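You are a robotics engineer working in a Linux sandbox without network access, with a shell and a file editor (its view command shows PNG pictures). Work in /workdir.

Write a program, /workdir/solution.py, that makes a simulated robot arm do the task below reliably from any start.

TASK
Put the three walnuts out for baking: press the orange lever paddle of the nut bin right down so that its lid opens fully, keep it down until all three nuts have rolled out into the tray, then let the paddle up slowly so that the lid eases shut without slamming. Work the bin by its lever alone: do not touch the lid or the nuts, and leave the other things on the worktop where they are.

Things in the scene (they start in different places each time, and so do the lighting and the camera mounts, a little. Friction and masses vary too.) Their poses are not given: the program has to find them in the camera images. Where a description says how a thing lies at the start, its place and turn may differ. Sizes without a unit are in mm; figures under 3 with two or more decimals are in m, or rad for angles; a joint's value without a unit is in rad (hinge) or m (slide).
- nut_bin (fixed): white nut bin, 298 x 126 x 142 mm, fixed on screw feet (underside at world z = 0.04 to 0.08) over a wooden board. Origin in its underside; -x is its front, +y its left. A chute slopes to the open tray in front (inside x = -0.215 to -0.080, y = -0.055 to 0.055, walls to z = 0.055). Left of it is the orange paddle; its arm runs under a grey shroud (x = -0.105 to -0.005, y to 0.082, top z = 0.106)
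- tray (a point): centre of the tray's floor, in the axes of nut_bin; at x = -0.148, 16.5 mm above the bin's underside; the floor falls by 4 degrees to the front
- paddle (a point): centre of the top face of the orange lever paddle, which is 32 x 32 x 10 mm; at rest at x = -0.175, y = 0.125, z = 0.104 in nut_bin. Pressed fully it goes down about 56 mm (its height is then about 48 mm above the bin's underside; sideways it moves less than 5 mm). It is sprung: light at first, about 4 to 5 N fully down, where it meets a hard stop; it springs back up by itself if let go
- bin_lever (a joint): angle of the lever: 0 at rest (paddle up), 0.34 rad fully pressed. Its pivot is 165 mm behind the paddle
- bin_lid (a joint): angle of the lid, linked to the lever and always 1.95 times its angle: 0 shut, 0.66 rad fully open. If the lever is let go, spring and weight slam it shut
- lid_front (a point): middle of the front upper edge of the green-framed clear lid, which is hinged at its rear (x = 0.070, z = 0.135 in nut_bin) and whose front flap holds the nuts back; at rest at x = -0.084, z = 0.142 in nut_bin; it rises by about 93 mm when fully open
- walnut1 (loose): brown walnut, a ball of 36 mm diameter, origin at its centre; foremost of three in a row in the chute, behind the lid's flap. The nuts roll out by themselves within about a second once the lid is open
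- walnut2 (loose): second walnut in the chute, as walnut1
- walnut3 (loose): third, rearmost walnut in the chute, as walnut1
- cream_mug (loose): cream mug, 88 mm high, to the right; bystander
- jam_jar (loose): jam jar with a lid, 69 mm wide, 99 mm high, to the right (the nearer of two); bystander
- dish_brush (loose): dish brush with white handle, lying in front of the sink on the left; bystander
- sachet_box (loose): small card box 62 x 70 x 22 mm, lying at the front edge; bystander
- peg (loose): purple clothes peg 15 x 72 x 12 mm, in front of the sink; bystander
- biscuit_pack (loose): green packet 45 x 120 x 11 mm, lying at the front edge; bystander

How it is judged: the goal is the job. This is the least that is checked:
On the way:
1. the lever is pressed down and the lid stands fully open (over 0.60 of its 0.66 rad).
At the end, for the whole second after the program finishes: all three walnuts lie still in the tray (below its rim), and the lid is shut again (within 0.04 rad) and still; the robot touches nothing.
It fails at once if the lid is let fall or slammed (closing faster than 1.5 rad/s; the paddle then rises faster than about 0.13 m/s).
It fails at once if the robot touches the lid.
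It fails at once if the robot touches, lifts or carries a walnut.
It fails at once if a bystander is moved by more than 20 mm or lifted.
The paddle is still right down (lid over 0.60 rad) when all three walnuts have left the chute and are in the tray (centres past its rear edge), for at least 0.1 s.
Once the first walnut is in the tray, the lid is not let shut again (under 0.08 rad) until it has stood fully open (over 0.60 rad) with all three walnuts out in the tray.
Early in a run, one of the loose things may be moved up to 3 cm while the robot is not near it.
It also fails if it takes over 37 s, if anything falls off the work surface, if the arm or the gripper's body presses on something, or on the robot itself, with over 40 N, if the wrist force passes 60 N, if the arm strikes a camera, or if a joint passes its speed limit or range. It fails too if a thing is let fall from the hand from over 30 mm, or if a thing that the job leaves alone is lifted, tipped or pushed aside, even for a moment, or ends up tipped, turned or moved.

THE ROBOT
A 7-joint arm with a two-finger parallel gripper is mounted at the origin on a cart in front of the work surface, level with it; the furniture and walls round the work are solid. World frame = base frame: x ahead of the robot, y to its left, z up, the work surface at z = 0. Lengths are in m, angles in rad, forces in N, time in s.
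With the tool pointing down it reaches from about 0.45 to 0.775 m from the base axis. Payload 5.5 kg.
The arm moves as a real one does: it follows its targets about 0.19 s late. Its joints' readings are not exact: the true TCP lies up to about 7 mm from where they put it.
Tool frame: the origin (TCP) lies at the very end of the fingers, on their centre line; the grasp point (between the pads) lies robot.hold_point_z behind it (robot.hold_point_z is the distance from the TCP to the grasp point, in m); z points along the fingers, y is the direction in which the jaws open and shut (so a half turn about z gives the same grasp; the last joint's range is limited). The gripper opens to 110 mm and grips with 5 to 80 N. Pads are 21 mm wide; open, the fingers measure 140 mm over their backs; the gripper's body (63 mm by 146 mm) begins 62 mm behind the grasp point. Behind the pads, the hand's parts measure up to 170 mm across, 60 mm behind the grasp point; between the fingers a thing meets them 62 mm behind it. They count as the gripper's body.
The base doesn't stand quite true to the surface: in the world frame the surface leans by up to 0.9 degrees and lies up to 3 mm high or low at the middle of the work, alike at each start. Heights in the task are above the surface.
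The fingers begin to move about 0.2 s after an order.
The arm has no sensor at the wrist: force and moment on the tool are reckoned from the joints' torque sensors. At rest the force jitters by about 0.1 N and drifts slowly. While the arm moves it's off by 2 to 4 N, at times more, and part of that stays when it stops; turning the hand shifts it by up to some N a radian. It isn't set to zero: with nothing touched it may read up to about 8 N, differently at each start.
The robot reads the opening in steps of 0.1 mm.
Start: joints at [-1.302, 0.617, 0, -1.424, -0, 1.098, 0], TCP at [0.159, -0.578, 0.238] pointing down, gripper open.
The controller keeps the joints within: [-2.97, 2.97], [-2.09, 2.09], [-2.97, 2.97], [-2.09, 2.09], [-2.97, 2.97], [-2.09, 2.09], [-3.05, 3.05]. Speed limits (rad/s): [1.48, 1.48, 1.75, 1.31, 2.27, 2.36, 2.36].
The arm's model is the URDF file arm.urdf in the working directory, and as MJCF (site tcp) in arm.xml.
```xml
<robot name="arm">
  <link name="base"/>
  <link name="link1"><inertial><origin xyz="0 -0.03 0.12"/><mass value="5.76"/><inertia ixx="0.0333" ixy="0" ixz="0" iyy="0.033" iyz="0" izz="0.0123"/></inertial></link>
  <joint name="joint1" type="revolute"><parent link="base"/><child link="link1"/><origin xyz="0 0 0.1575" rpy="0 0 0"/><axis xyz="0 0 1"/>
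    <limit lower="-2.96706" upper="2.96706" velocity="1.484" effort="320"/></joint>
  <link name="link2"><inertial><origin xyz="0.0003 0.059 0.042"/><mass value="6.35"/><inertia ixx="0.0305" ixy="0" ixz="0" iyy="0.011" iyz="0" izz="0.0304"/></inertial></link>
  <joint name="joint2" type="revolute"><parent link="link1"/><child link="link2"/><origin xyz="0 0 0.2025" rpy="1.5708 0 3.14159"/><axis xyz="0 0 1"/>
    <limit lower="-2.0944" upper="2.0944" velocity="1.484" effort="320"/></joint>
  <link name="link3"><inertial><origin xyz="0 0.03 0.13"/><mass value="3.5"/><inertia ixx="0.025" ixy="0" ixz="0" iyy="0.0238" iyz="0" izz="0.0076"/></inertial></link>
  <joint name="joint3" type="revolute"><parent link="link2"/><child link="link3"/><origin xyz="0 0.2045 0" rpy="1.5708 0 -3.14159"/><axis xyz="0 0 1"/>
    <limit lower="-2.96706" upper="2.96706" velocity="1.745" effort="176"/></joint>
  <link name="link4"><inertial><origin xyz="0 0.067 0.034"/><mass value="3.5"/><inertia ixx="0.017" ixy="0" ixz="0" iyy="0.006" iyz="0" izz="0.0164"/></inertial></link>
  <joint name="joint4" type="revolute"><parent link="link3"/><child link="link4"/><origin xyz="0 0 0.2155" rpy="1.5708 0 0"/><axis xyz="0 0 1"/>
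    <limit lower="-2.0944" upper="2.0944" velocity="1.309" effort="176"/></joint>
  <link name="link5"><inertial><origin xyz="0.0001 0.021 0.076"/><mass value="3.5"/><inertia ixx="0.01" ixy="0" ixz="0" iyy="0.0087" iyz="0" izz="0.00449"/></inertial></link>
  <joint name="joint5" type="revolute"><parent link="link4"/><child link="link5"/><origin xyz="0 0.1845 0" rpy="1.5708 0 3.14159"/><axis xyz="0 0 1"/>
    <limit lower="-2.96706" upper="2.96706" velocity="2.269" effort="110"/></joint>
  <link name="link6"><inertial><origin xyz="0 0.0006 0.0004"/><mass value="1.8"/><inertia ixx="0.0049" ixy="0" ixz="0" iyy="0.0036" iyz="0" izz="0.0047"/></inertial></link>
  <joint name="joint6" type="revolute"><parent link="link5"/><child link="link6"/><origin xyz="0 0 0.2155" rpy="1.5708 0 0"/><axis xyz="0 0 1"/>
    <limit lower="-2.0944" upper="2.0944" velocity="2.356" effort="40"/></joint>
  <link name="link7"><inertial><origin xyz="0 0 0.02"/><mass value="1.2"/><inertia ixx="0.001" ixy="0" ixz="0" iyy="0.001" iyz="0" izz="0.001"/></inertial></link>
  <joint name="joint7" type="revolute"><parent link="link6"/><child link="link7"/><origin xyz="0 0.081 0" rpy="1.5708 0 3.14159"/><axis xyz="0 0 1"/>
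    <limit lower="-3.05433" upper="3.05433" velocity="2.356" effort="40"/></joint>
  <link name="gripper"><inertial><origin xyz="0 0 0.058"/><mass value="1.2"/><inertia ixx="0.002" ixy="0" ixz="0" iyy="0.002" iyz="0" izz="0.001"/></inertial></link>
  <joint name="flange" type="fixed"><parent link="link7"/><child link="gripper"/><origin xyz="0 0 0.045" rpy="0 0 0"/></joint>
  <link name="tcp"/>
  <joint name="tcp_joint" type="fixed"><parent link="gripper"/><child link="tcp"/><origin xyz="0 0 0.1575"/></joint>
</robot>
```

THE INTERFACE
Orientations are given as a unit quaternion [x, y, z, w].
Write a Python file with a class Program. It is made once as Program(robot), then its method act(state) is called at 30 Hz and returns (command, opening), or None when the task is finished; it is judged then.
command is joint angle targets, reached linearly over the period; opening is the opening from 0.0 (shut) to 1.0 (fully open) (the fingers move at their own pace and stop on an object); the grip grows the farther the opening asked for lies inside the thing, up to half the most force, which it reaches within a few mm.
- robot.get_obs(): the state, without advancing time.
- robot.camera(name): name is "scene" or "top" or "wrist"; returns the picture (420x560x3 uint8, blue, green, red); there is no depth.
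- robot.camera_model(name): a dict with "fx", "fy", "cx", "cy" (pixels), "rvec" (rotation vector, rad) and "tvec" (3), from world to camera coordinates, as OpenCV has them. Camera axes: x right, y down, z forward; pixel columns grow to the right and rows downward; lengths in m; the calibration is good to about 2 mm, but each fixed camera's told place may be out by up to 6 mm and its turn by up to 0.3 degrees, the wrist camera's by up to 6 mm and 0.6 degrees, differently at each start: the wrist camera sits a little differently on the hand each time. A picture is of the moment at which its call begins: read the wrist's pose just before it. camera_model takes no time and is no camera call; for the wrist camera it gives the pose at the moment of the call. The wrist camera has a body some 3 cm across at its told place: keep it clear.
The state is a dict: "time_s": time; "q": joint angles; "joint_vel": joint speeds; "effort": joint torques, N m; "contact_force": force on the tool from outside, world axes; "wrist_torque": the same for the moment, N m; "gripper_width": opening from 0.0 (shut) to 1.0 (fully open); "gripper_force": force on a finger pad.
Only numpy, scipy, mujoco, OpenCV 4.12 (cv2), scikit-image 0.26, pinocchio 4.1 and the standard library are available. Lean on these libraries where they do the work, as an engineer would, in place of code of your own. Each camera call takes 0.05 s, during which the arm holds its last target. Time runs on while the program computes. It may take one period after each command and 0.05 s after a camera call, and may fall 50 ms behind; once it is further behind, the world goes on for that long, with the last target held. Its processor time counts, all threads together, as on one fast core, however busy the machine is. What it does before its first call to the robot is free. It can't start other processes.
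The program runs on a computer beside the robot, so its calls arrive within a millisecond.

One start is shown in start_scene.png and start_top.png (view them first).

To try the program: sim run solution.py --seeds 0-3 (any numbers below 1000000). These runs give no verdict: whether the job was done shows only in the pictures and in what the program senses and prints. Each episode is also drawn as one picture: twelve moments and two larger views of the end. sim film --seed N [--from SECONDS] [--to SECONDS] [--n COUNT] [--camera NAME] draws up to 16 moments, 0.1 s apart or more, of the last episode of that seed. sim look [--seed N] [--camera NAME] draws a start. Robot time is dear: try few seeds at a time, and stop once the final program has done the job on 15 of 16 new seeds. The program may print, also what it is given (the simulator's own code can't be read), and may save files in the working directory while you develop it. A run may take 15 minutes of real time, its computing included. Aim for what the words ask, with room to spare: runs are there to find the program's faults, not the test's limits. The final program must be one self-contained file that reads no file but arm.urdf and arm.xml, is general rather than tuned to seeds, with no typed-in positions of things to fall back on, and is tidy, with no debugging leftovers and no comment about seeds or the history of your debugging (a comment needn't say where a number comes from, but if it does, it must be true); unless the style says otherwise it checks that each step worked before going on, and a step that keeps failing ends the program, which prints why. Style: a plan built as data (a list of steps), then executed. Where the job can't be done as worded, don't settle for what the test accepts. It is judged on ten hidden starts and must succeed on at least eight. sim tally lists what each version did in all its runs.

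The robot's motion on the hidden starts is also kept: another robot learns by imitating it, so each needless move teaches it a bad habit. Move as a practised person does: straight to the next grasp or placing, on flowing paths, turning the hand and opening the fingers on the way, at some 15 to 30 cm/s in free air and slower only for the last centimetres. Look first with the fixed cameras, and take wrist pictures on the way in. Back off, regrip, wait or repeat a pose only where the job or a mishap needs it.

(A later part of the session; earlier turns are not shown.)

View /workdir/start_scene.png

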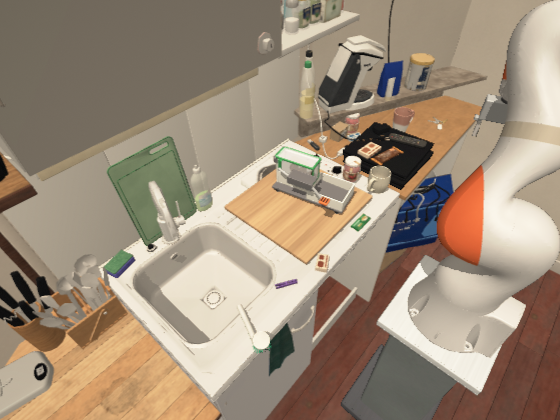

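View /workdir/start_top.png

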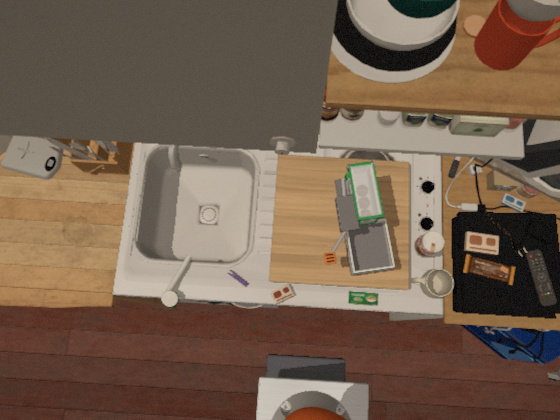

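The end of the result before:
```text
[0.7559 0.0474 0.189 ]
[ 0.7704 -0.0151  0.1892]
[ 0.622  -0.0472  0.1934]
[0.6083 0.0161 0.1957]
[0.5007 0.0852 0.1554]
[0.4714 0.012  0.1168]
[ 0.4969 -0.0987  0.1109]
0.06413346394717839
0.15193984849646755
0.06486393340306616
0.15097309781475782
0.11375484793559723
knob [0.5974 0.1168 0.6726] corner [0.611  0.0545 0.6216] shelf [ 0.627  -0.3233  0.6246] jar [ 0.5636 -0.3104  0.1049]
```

```bash
cd /workdir; cat > per.py <<'E'
import cv2,numpy as np
from scipy import ndimage, optimize
from scipy.spatial.transform import Rotation
LID_TOP=0.140
def yaw_matrix(a): return Rotation.from_euler('z',a).as_matrix()
class View:
    def __init__(s,image,model):
        s.image=image
        s.K=np.array([[model['fx'],0,model['cx']],[0,model['fy'],model['cy']],[0,0,1]])
        s.R=cv2.Rodrigues(np.asarray(model['rvec'],float))[0]; s.t=np.asarray(model['tvec'],float)
    def project(s,p):
        h=(p@s.R.T+s.t)@s.K.T
        return h[...,:2]/h[...,2:]
    def rectify(s,img,corner,u,v,shape):
        H=s.K@np.c_[s.R@u,s.R@v,s.R@corner+s.t]
        return cv2.warpPerspective(img,H,shape,flags=cv2.INTER_LINEAR|cv2.WARP_INVERSE_MAP)
    def sample(s,img,p):
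        uv=s.project(p)
        return ndimage.map_coordinates(img,[uv[...,1],uv[...,0]],order=1)
def greenness(im):
    b,g,r=cv2.split(im.astype(np.float32))
    return np.clip((g-np.maximum(r,b))/(g+20)/0.3,0,1)
def outline(x0,x1,y,z,n=16):
    c=np.array([[x0,-y,z],[x1,-y,z],[x1,y,z],[x0,y,z]])
    return np.concatenate([np.linspace(c[i],c[(i+1)%4],2*n if i%2==0 else n,endpoint=False) for i in range(4)])
FRAME=outline(-0.081,0.070,0.032,0.140)
INSIDE=outline(-0.066,0.055,0.017,0.140)
def place(pose,p): return p@yaw_matrix(pose[3]).T+pose[:3]
def locate(views):
    cell=0.004; corner=np.array([0.35,-0.45,0]); n=(160,210); half=25
    greens=[greenness(v.image) for v in views]
    best=(-1,None)
    yaws=np.radians(np.arange(-60,61,6))
    temps=[]
    for a in yaws:
        t=np.zeros((2*half+1,)*2,np.float32)
        for pts,w in((FRAME,1),(INSIDE,-1)):
            ij=np.rint(place(np.array([0,0,0,a]),pts)[:,:2]/cell).astype(int)+half
            np.add.at(t,(ij[:,1],ij[:,0]),w/len(pts))
        temps.append(t)
    for z in (0.045,0.06,0.075):
        plan=np.mean([v.rectify(g,corner+[0,0,z+LID_TOP],[cell,0,0],[0,cell,0],n) for v,g in zip(views,greens)],0)
        plan=cv2.GaussianBlur(plan,(0,0),1.0)
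        for a,t in zip(yaws,temps):
            _,sc,_,ij=cv2.minMaxLoc(cv2.matchTemplate(plan,t,cv2.TM_CCORR))
            if sc>best[0]: best=(sc,np.r_[corner[:2]+(np.array(ij)+half)*cell,z,a])
    pose=best[1]
    for sg in (2.0,1.0):
        maps=[cv2.GaussianBlur(g,(0,0),sg) for g in greens]
        f=lambda p:-np.mean([v.sample(m,place(p,FRAME)) for v,m in zip(views,maps)])
        pose=optimize.minimize(f,pose,method='Nelder-Mead',options=dict(initial_simplex=pose+np.vstack([np.zeros(4),np.diag([.004,.004,.008,.05])]),xatol=3e-4,fatol=1e-3)).x
    return pose,best[0],[float(v.sample(g,place(pose,FRAME)).mean()) for v,g in zip(views,greens)]
if __name__=='__main__':
    import pickle,time
    np.set_printoptions(precision=4,suppress=True)
    ims=[];ws=[]
    for i in range(12):
        d=pickle.load(open(f'data/g{i}.pkl','rb'))
        vs=[View(*d[n]) for n in('top','scene')]
        t=time.process_time();pose,a,b=locate(vs);print(pose,a,b,place(pose,np.array([-.175,.125,.104])),time.process_time()-t)
        for v in vs:
            c=v.project(place(pose,np.array([-.08,.03,.1]))).astype(int)-65
            im=cv2.resize(v.image[c[1]:c[1]+130,c[0]:c[0]+130],None,fx=2.5,fy=2.5,interpolation=cv2.INTER_CUBIC)
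            for p in np.vstack([FRAME[::4],outline(-.217,-.08,.057,.055,4),outline(-.016,.016,.016,0,1)+[-.175,.125,.104]]):
                cv2.circle(im,tuple(np.rint((v.project(place(pose,p))-c+.5)*2.5-.5).astype(int)),1,(255,0,0),-1)
            ims.append(im)
        ws.append(d['wrist'][0][240:])
    cv2.imwrite('a.png',np.vstack([np.hstack(ims[i:i+6]) for i in range(0,24,6)]))
    cv2.imwrite('b.png',np.vstack([np.hstack(ws[i:i+3]) for i in range(0,12,3)]))
E
python3 per.py
```

View /workdir/a.png

View /workdir/b.png

```text
[0.6952 0.0019 0.051  0.2209] 0.48862290382385254 [0.6937735676765442, 0.712840735912323] [0.497  0.0855 0.155 ] 0.03430728000000005
[ 0.712  -0.1171  0.0385 -0.3979] 0.3846670985221863 [0.5209951400756836, 0.5046970248222351] [0.5991 0.0659 0.1425] 0.035567151000000075
[ 0.6549 -0.149   0.0739 -0.0199] 0.5242084264755249 [0.6273074150085449, 0.708591639995575] [ 0.4824 -0.0205  0.1779] 0.03272678799999995
[ 0.6657 -0.185   0.0591 -0.3442] 0.46641668677330017 [0.5099744200706482, 0.6190037131309509] [ 0.5432 -0.0083  0.1631] 0.032290836999999906
[ 0.7131 -0.0936  0.0649 -0.2238] 0.42601945996284485 [0.6098213791847229, 0.5887330174446106] [0.5702 0.0671 0.1689] 0.03469889000000004
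[ 0.7    -0.016   0.0824 -0.3637] 0.40357744693756104 [0.6093019843101501, 0.6836506724357605] [0.5809 0.1631 0.1864] 0.033529608999999905
[ 0.7001  0.0173  0.0657 -0.2675] 0.4602333903312683 [0.5678183436393738, 0.7053857445716858] [0.5643 0.1841 0.1697] 0.03440475899999984
[ 0.6935 -0.1612  0.0583 -0.1623] 0.4972214698791504 [0.6359266638755798, 0.6612003445625305] [ 0.541  -0.0096  0.1623] 0.03321402799999995
[ 0.685  -0.0012  0.0603  0.111 ] 0.5097708702087402 [0.6705611348152161, 0.6968057751655579] [0.4972 0.1036 0.1643] 0.03142612599999994
[ 0.6682 -0.0583  0.0595  0.1034] 0.5093389749526978 [0.6036741733551025, 0.63764888048172] [0.4812 0.048  0.1635] 0.031393405999999846
[ 0.6535 -0.0309  0.0657 -0.3963] 0.46336624026298523 [0.6618210077285767, 0.659957230091095] [0.5403 0.152  0.1697] 0.032940897999999885
[ 0.697  -0.1166  0.0761 -0.311 ] 0.4551982581615448 [0.6301708817481995, 0.6049097180366516] [0.5686 0.056  0.1801] 0.03267752699999993
```

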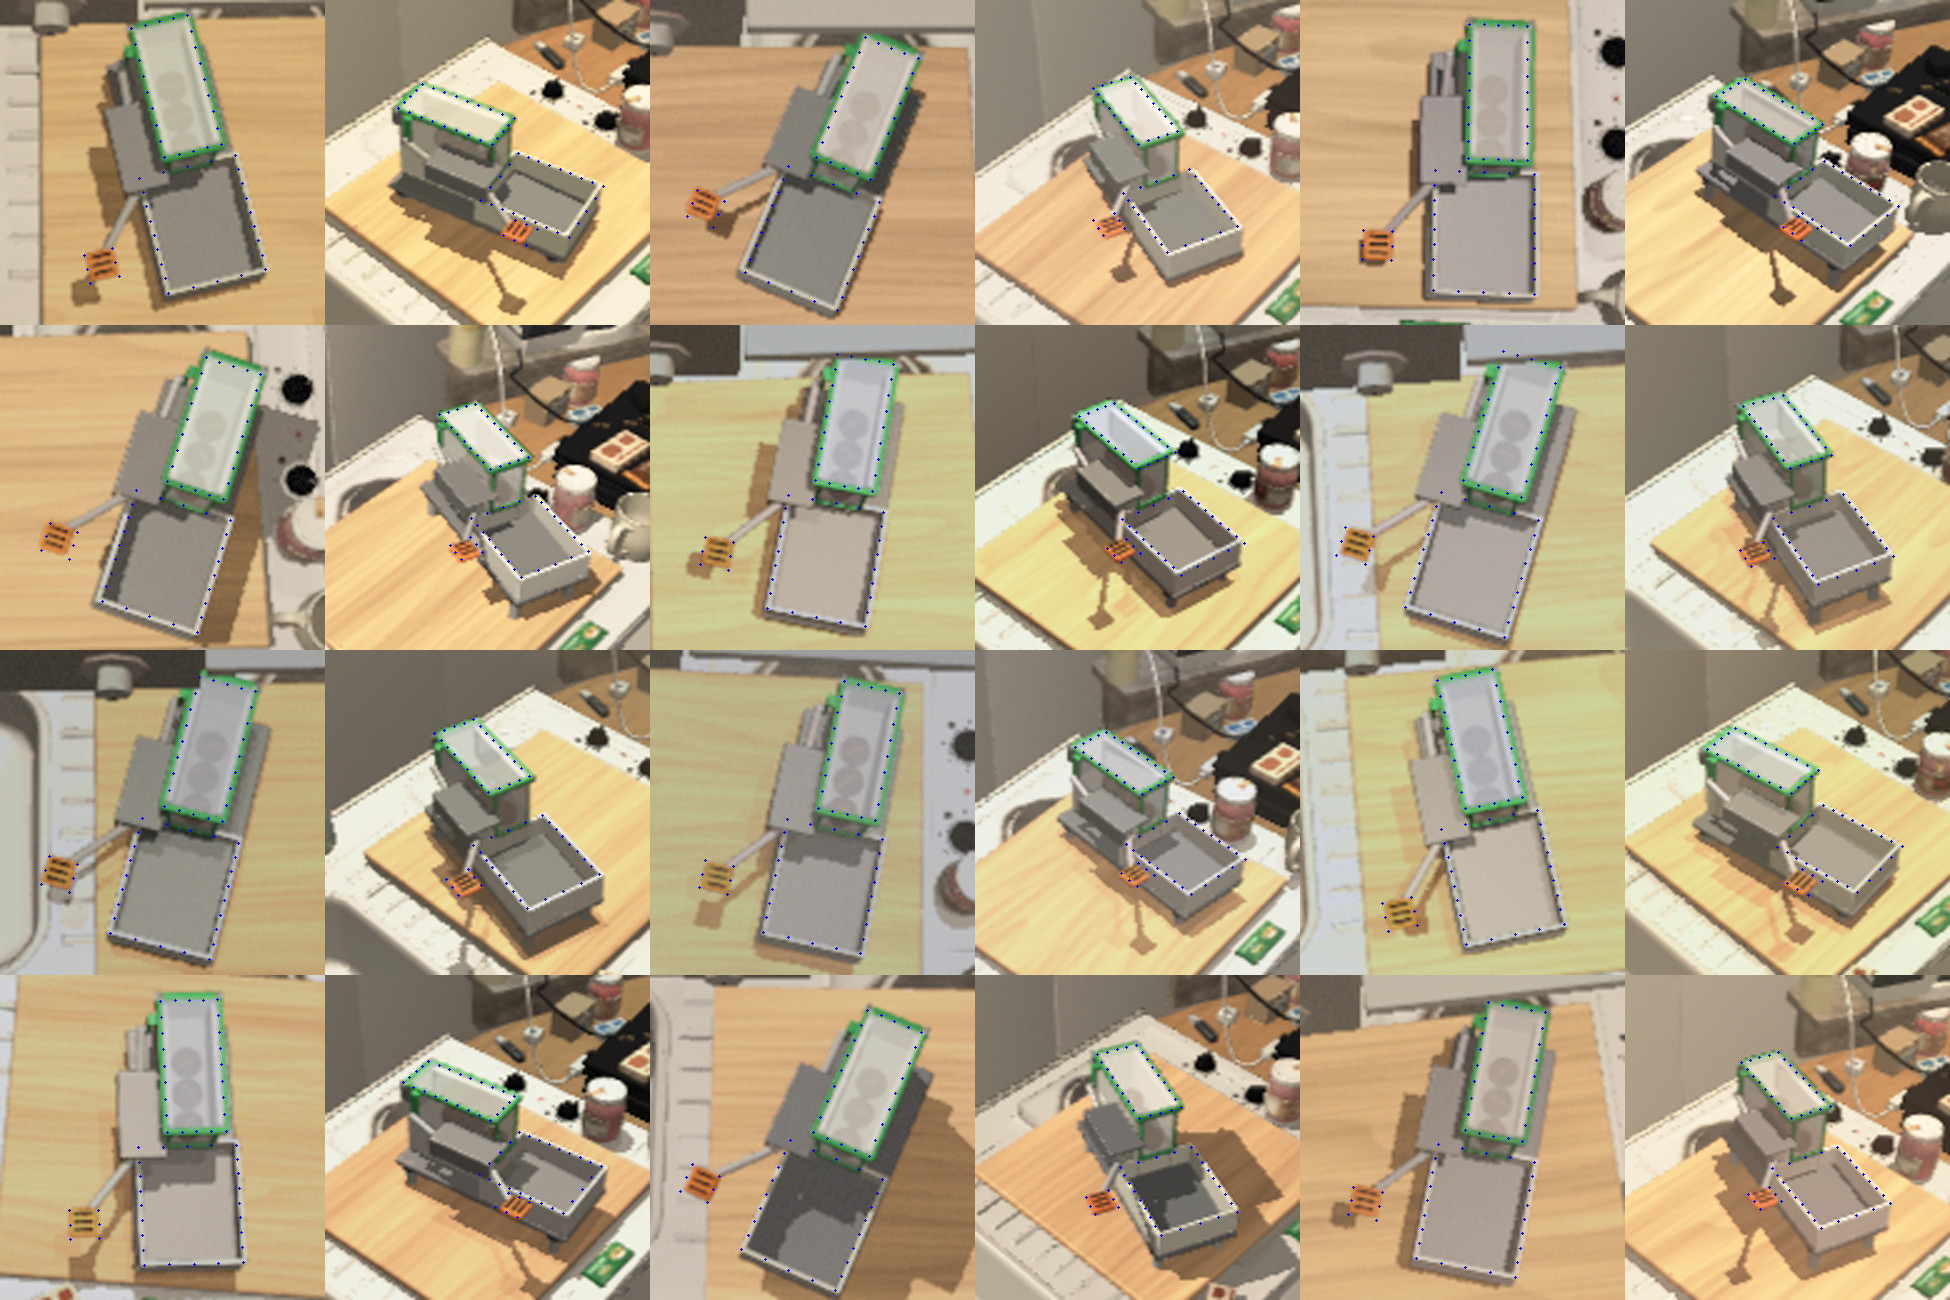

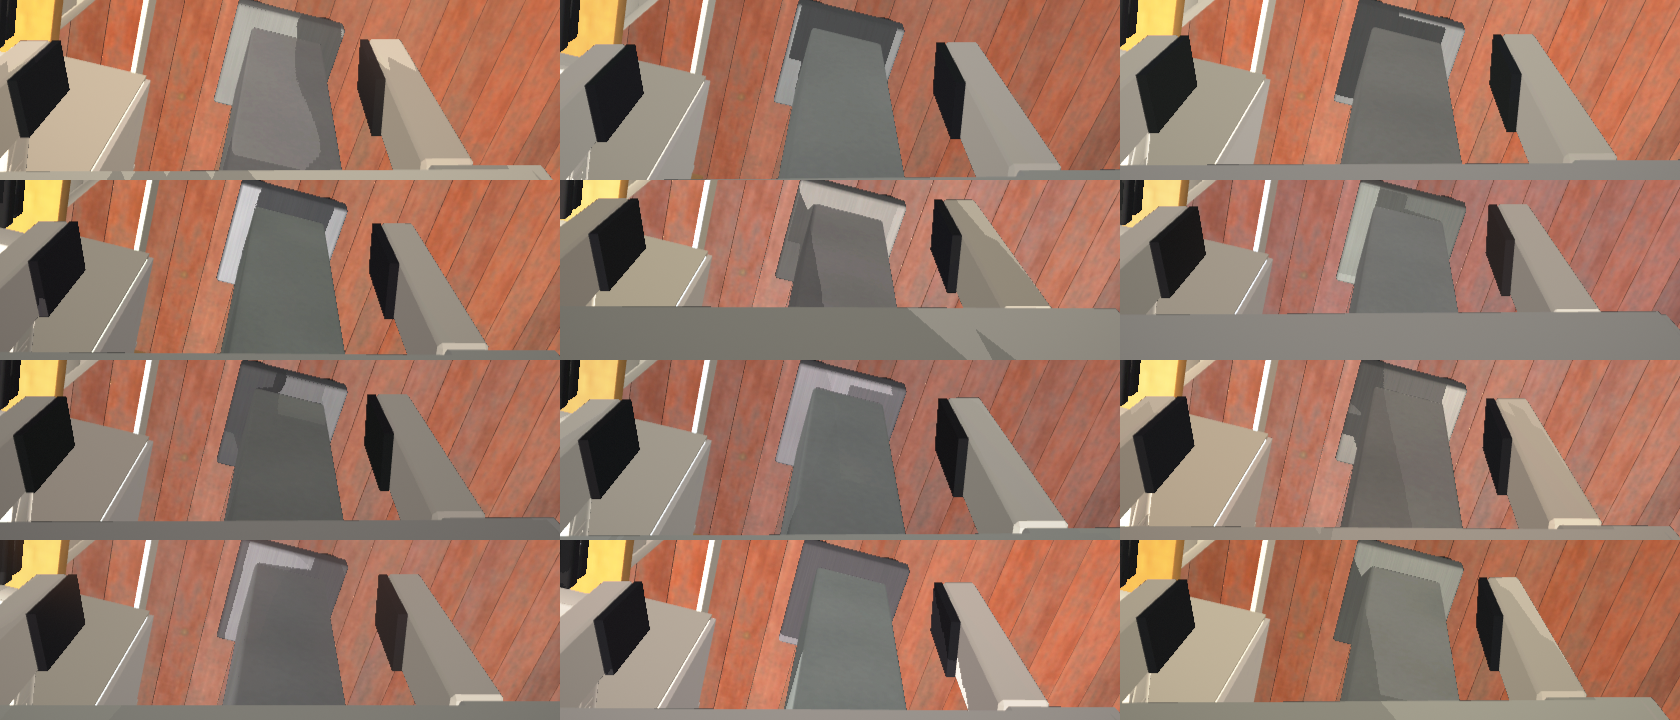

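```bash
cd /workdir; cat > explore.py <<'E'
import sys,os,pickle,mujoco
exec(open('per.py').read().split("if __name__")[0])
from scipy.interpolate import BPoly
class Program:
    def __init__(s,robot):
        s.r=robot;s.m=mujoco.MjModel.from_xml_path('arm.xml');s.d=mujoco.MjData(s.m);s.g=s.run();s.log=[];s.pics=[]
    def fk(s,q):
        s.d.qpos[:]=q;mujoco.mj_kinematics(s.m,s.d);mujoco.mj_comPos(s.m,s.d);return s.d.site_xpos[0].copy(),s.d.site_xmat[0].reshape(3,3).copy()
    def ik(s,p,R):
        q=s.q.copy();J=np.zeros((6,7));fr=[0,1,3,4,5,6]
        for _ in range(4):
            pp,RR=s.fk(q);mujoco.mj_jacSite(s.m,s.d,J[:3],J[3:],0)
            q[fr]+=np.linalg.solve(J[:,fr],np.r_[p-pp,Rotation.from_matrix(R@RR.T).as_rotvec()])
        s.q=q;s.p=p;return q,0.0
    def pic(s,n):
        st=s.r.get_obs();m=s.r.camera_model(n);s.pics.append((n,st,s.r.camera(n),m))
    def run(s):
        s.q=s.st['q'].copy();s.p=np.zeros(3)
        vs=[View(s.r.camera(n),s.r.camera_model(n)) for n in('top','scene')]
        pose=s.pose=locate(vs)[0];pad=place(pose,np.array([-.175,.125,.104]))
        tilt=np.interp(np.hypot(*pad[:2]),[.48,.6],[0,.2])
        R1=yaw_matrix(pose[3])@Rotation.from_euler('y',np.pi-tilt).as_matrix()
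        p0,R0=s.fk(s.q);up=np.array([0,0,1.])
        mid=(p0+pad)/2;mid[:2]*=0.58/np.hypot(*mid[:2]);mid[2]=pad[2]+.09
        B=BPoly(np.array([p0,mid,pad+.09*up,pad+.09*up,pad+.02*up])[:,None],[0,1])
        u=np.linspace(0,1,300);P=B(u);L=np.r_[0,np.cumsum(np.linalg.norm(np.diff(P,axis=0),axis=1))]
        rv=Rotation.from_matrix(R1@R0.T).as_rotvec();x=v=0;marks=[.25,.14,.08,.05,.02]
        while x<L[-1]:
            v=min(v+.5/30,.28,np.sqrt(.03**2+2*.25*(L[-1]-x)));x+=v/30
            f=min(1,x/(L[-1]-.06))
            if marks and L[-1]-x<marks[0]: marks.pop(0);s.pic('wrist')
            yield s.ik(B(np.interp(x,L,u)),Rotation.from_rotvec(rv*f).as_matrix()@R0)
        for i in range(12): yield s.q,0.
        s.pic('wrist');f0=s.st['contact_force'][2];z=.02
        while s.st['contact_force'][2]-f0<12 and z>-.075:
            z-=(.04 if z>-.035 else .01)/30
            yield s.ik(pad+z*up,R1)
        for k in range(3):
            for n in('wrist','top','scene'): s.pic(n)
            for i in range(15): yield s.q,0.
        while z<.03:
            z+=.045/30
            yield s.ik(pad+z*up,R1)
        for i in range(12): yield s.q,0.
        for n in('wrist','top','scene'): s.pic(n)
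    def act(s,st):
        s.st=st
        c=next(s.g,None)
        s.log.append(np.r_[st['time_s'],s.p,s.fk(st['q'])[0],st['contact_force'],st['gripper_width']])
        if c is None:
            pickle.dump((s.pose,np.array(s.log),s.pics),open('data/e%d.pkl'%len([f for f in os.listdir('data') if f[0]=='e']),'wb'))
        return c
E
sim run explore.py --seeds 0-1; sim run explore.py --seeds 5; ls pics; python3 -c "import matplotlib"
cat > v2.py <<'E'
import pickle,cv2,numpy as np
np.set_printoptions(precision=4,suppress=True,linewidth=150)
rows=[];r2=[]
for i in range(3):
    pose,log,pics=pickle.load(open(f'data/e{i}.pkl','rb'))
    w=[p[2] for p in pics if p[0]=='wrist']
    rows.append(np.hstack([cv2.resize(w[k],None,fx=.7,fy=.7) for k in (1,3,5,8,9)]))
    r2.append(np.hstack([cv2.resize(pics[k][2][130:310,250:430] if pics[k][0]=='top' else pics[k][2][90:270,220:400],None,fx=2.7,fy=2.7) for k in (13,14,16,17)]))
    if i==0: print(log[::4])
cv2.imwrite('a.png',np.vstack(rows));cv2.imwrite('b.png',np.vstack(r2))
E
python3 v2.py
```

View /workdir/a.png

View /workdir/b.png

```text
seed 0: ran (13.83 s)
  peaks (forces smoothed over 0.04 s; joint_speed as a share of its limit): {'wrist_N': 26.38, 'joint_speed': 0.39}
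seed 1: ran (14.53 s)
  peaks (forces smoothed over 0.04 s; joint_speed as a share of its limit): {'wrist_N': 21.84, 'joint_speed': 0.4}
seed 0 drawn, picture: /workdir/pics/film_14_0.png
seed 1 drawn, picture: /workdir/pics/film_14_1.png
2 run
seed 5: ran (14.73 s)
  peaks (forces smoothed over 0.04 s; joint_speed as a share of its limit): {'wrist_N': 24.68, 'joint_speed': 0.39}
seed 5 drawn, picture: /workdir/pics/film_15_5.png
1 run
film_14_0.png
film_14_1.png
film_15_5.png
[[ 0.      0.1598 -0.5781  0.2375  0.1594 -0.5785  0.2375  2.2792  2.363  -3.8292  1.0002]
 [ 0.2333  0.1659 -0.5733  0.2374  0.1596 -0.5783  0.2375  1.484   1.687  -4.1912  1.0002]
 [ 0.3667  0.1788 -0.5627  0.2372  0.1627 -0.5758  0.2374  0.2823  0.5141 -4.0156  0.871 ]
 [ 0.5     0.1982 -0.5461  0.2369  0.1715 -0.5687  0.2373  0.406   0.4656 -5.4273  0.4029]
 [ 0.6333  0.2236 -0.5231  0.2366  0.1868 -0.5561  0.2371  0.9255  0.9878 -4.597   0.038 ]
 [ 0.7667  0.2505 -0.4971  0.2362  0.2084 -0.5374  0.2368 -0.1232  2.7151 -4.2289  0.0043]
 [ 0.9     0.2764 -0.4703  0.2358  0.2339 -0.514   0.2365  1.0467  2.6803 -5.1854  0.0043]
 [ 1.0333  0.3016 -0.4427  0.2355  0.26   -0.4882  0.2361  0.9947  2.7831 -4.1029  0.0043]
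 [ 1.1667  0.3259 -0.4144  0.2351  0.2856 -0.4613  0.2358 -0.1861  2.3728 -4.1307  0.0043]
 [ 1.3     0.3494 -0.3854  0.2348  0.3105 -0.4335  0.2354 -1.1695  2.0314 -3.427   0.0043]
 [ 1.4333  0.3721 -0.3558  0.2345  0.3345 -0.4049  0.2351 -0.4774  3.1828 -4.6897  0.0043]
 [ 1.5667  0.3941 -0.3256  0.2342  0.3577 -0.3757  0.2347 -2.054   2.7115 -5.3761  0.0043]
 [ 1.7     0.4153 -0.2949  0.2338  0.3802 -0.3459  0.2344 -2.2359  1.929  -5.0965  0.0043]
 [ 1.8333  0.4358 -0.2637  0.2334  0.4019 -0.3156  0.2341 -0.794   2.4109 -5.0201  0.0043]
 [ 1.9667  0.4556 -0.232   0.233   0.4229 -0.2847  0.2337 -0.6985  3.6962 -5.5416  0.0043]
 [ 2.1     0.4747 -0.1999  0.2325  0.4431 -0.2534  0.2333 -2.7369  1.9775 -6.5116  0.0043]
 [ 2.2333  0.493  -0.1674  0.2318  0.4626 -0.2216  0.2328 -3.7986  2.3902 -5.6516  0.0043]
 [ 2.3667  0.5107 -0.1346  0.231   0.4815 -0.1894  0.2322 -2.4854  0.5032 -7.3078  0.0043]
 [ 2.55    0.5277 -0.1014  0.2299  0.504  -0.1482  0.2313 -2.0775  1.2131 -5.2366  0.0043]
 [ 2.6833  0.544  -0.0678  0.2283  0.5182 -0.1213  0.2305 -3.2515  0.5973 -6.0451  0.0043]
 [ 2.8167  0.5595 -0.0339  0.226   0.534  -0.0898  0.2293 -3.2808  1.0058 -4.6724  0.0043]
 [ 3.      0.573  -0.0026  0.2227  0.5537 -0.0479  0.2269 -2.7757  1.7033 -6.3483  0.0043]
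 [ 3.1333  0.584   0.0246  0.2177  0.5654 -0.0215  0.2246 -2.9141 -0.8183 -6.1608  0.0043]
 [ 3.3167  0.5925  0.0469  0.2096  0.5798  0.0133  0.2196 -4.4428  1.4752 -5.0018  0.0043]
 [ 3.5     0.5976  0.0612  0.1959  0.5895  0.0385  0.2123 -5.4365  2.6023 -4.2636  0.0043]
 [ 3.6333  0.5989  0.0654  0.1805  0.5946  0.0524  0.2034 -3.4067  0.443  -6.1069  0.0043]
 [ 3.8167  0.5991  0.0659  0.1691  0.5981  0.0628  0.1872 -2.8639  0.486  -5.2492  0.0043]
 [ 3.95    0.5991  0.066   0.1626  0.5989  0.065   0.1763 -4.7907  1.4694 -5.4018  0.0043]
 [ 4.0833  0.5991  0.066   0.1626  0.599   0.0657  0.1676 -4.1772  2.6824 -6.0043  0.0043]
 [ 4.2167  0.5991  0.066   0.1626  0.599   0.0659  0.1639 -3.3176  2.759  -5.4549  0.0043]
 [ 4.35    0.5991  0.066   0.1626  0.5991  0.0659  0.163  -3.3952  2.0816 -5.9828  0.0043]
 [ 4.5333  0.5991  0.066   0.1573  0.5991  0.066   0.1625 -3.4429  1.9544 -5.1741  0.0043]
 [ 4.6667  0.5991  0.066   0.152   0.5992  0.066   0.1598 -4.3854  1.978  -5.893   0.0043]
 [ 4.8     0.5991  0.066   0.1466  0.5991  0.066   0.1552 -4.385   1.7199 -5.7775  0.0043]
 [ 4.9333  0.5991  0.066   0.1413  0.5991  0.066   0.1501 -3.9402  2.0676 -6.2204  0.0043]
 [ 5.0667  0.5991  0.066   0.136   0.5991  0.066   0.1448 -3.8304  1.0937 -5.683   0.0043]
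 [ 5.2     0.5991  0.066   0.1306  0.599   0.066   0.1395 -8.1358  1.2042 -1.529   0.0043]
 [ 5.3333  0.5991  0.066   0.1253  0.599   0.066   0.1342 -7.6966  2.3426 -2.6802  0.0043]
 [ 5.4667  0.5991  0.066   0.12    0.599   0.066   0.1288 -7.8503  1.9384 -1.2304  0.0043]
 [ 5.6     0.5991  0.066   0.1146  0.5989  0.066   0.1235 -8.1845  2.0288 -1.6156  0.0043]
 [ 5.7333  0.5991  0.066   0.1093  0.5989  0.066   0.1181 -7.4323  0.5555 -1.2398  0.0043]
 [ 5.8667  0.5991  0.066   0.106   0.599   0.0659  0.1128 -6.1627  1.3087 -1.4791  0.0043]
 [ 6.      0.5991  0.066   0.1046  0.5991  0.0658  0.1084 -4.5613 -0.5064 -1.6397  0.0043]
 [ 6.1333  0.5991  0.066   0.1033  0.5991  0.0658  0.106  -4.5745 -0.7088 -2.1339  0.0043]
 [ 6.2667  0.5991  0.066   0.102   0.5992  0.0657  0.1044 -3.5015 -1.4488 -2.0576  0.0043]
 [ 6.4     0.5991  0.066   0.1006  0.5993  0.0657  0.103  -2.5554 -1.6861 -1.1891  0.0043]
 [ 6.5333  0.5991  0.066   0.0993  0.5993  0.0657  0.1017 -2.3542 -2.0892 -0.8712  0.0043]
 [ 6.6667  0.5991  0.066   0.098   0.5993  0.0657  0.1004 -2.4725 -0.7283 -0.4922  0.0043]
 [ 6.8     0.5991  0.066   0.0966  0.5994  0.0658  0.0991 -2.9366 -0.2187 -0.7531  0.0043]
 [ 6.9333  0.5991  0.066   0.0953  0.5994  0.0658  0.0978 -2.5751  0.3586 -0.4002  0.0043]
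 [ 7.0667  0.5991  0.066   0.094   0.5994  0.0658  0.0964 -2.9464  0.1816 -0.8593  0.0043]
 [ 7.2     0.5991  0.066   0.0926  0.5995  0.0658  0.0951 -2.4256  1.097  -0.2796  0.0043]
 [ 7.3333  0.5991  0.066   0.0913  0.5995  0.0658  0.0938 -2.0736  0.2753 -0.7386  0.0043]
 [ 7.4667  0.5991  0.066   0.09    0.5995  0.0659  0.0925 -1.2554 -0.2209 -0.8699  0.0043]
 [ 7.6     0.5991  0.066   0.0886  0.5995  0.0659  0.0911 -0.5116  0.5853 -0.6601  0.0043]
 [ 7.7333  0.5991  0.066   0.0873  0.5995  0.0659  0.0898 -0.3044  1.2048 -0.9645  0.0043]
 [ 7.8667  0.5991  0.066   0.086   0.5995  0.0659  0.0885  0.1309  1.1119 -0.2511  0.0043]
 [ 8.      0.5991  0.066   0.0846  0.5996  0.0659  0.0872 -0.3856  0.2845  3.2498  0.0043]
 [ 8.2833  0.5991  0.066   0.0843  0.5999  0.0658  0.0854 -4.8272 -0.9712 18.8247  0.0043]
 [ 8.4167  0.5991  0.066   0.0843  0.5999  0.0658  0.0853 -5.5403 -1.1992 20.3615  0.0043]
 [ 8.55    0.5991  0.066   0.0843  0.5999  0.0658  0.0852 -5.6363 -1.1917 20.7343  0.0043]
 [ 8.6833  0.5991  0.066   0.0843  0.5999  0.0658  0.0852 -5.6742 -1.2414 20.8159  0.0043]
 [ 8.9667  0.5991  0.066   0.0843  0.5999  0.0658  0.0852 -5.6918 -1.256  20.8916  0.0043]
 [ 9.1     0.5991  0.066   0.0843  0.5999  0.0658  0.0852 -5.691  -1.2299 20.8565  0.0043]
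 [ 9.2333  0.5991  0.066   0.0843  0.5999  0.0658  0.0852 -5.7124 -1.2608 20.8838  0.0043]
 [ 9.3667  0.5991  0.066   0.0843  0.5999  0.0658  0.0852 -5.6278 -1.2777 20.8796  0.0043]
 [ 9.65    0.5991  0.066   0.0843  0.5999  0.0658  0.0852 -5.7114 -1.3403 20.9302  0.0043]
 [ 9.7833  0.5991  0.066   0.0843  0.5999  0.0658  0.0852 -5.6955 -1.3636 20.8771  0.0043]
 [ 9.9167  0.5991  0.066   0.0843  0.5999  0.0658  0.0852 -5.703  -1.3411 20.9559  0.0043]
 [10.05    0.5991  0.066   0.0873  0.5999  0.0658  0.0852 -5.7258 -1.3598 20.8899  0.0043]
 [10.1833  0.5991  0.066   0.0933  0.5997  0.0658  0.0863 -3.5388  0.0082 10.1311  0.0043]
 [10.3167  0.5991  0.066   0.0993  0.5993  0.066   0.0901 -3.9169  1.9816 -1.3672  0.0043]
 [10.45    0.5991  0.066   0.1053  0.5989  0.0662  0.0955 -8.0432  5.4546 -2.681   0.0043]
 [10.5833  0.5991  0.066   0.1113  0.5989  0.0662  0.1013 -8.0049  4.7872 -2.226   0.0043]
 [10.7167  0.5991  0.066   0.1173  0.5989  0.0662  0.1073 -7.6409  4.1097 -0.9322  0.0043]
 [10.85    0.5991  0.066   0.1233  0.599   0.0661  0.1133 -7.1008  4.3536 -1.2806  0.0043]
 [10.9833  0.5991  0.066   0.1293  0.599   0.0661  0.1193 -5.9372  4.1881 -3.5684  0.0043]
 [11.1167  0.5991  0.066   0.1353  0.5991  0.0662  0.1254 -5.7241  2.9916 -4.493   0.0043]
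 [11.25    0.5991  0.066   0.1413  0.5993  0.0661  0.1315 -3.5107  2.101  -4.8739  0.0043]
 [11.3833  0.5991  0.066   0.1473  0.5994  0.066   0.1375 -3.6686  1.4128 -4.5891  0.0043]
 [11.5167  0.5991  0.066   0.1533  0.5994  0.0659  0.1435 -2.6369  0.9364 -5.3659  0.0043]
 [11.65    0.5991  0.066   0.1593  0.5991  0.066   0.1493 -4.0999  1.6972 -6.1114  0.0043]
 [11.7833  0.5991  0.066   0.1653  0.5991  0.066   0.1553 -2.6925  1.2528 -6.5432  0.0043]
 [11.9167  0.5991  0.066   0.1713  0.5991  0.066   0.1613 -1.6518  1.6596 -6.737   0.0043]
 [12.05    0.5991  0.066   0.1728  0.5991  0.0659  0.1673 -2.9496  0.7525 -7.1615  0.0043]
 [12.1833  0.5991  0.066   0.1728  0.5992  0.066   0.1712 -2.8416  1.1872 -7.0715  0.0043]
 [12.3167  0.5991  0.066   0.1728  0.5991  0.066   0.1724 -3.3646  1.8634 -6.7821  0.0043]]
Traceback (most recent call last):
  File "<string>", line 1, in <module>
    import matplotlib
ModuleNotFoundError: No module named 'matplotlib'
```

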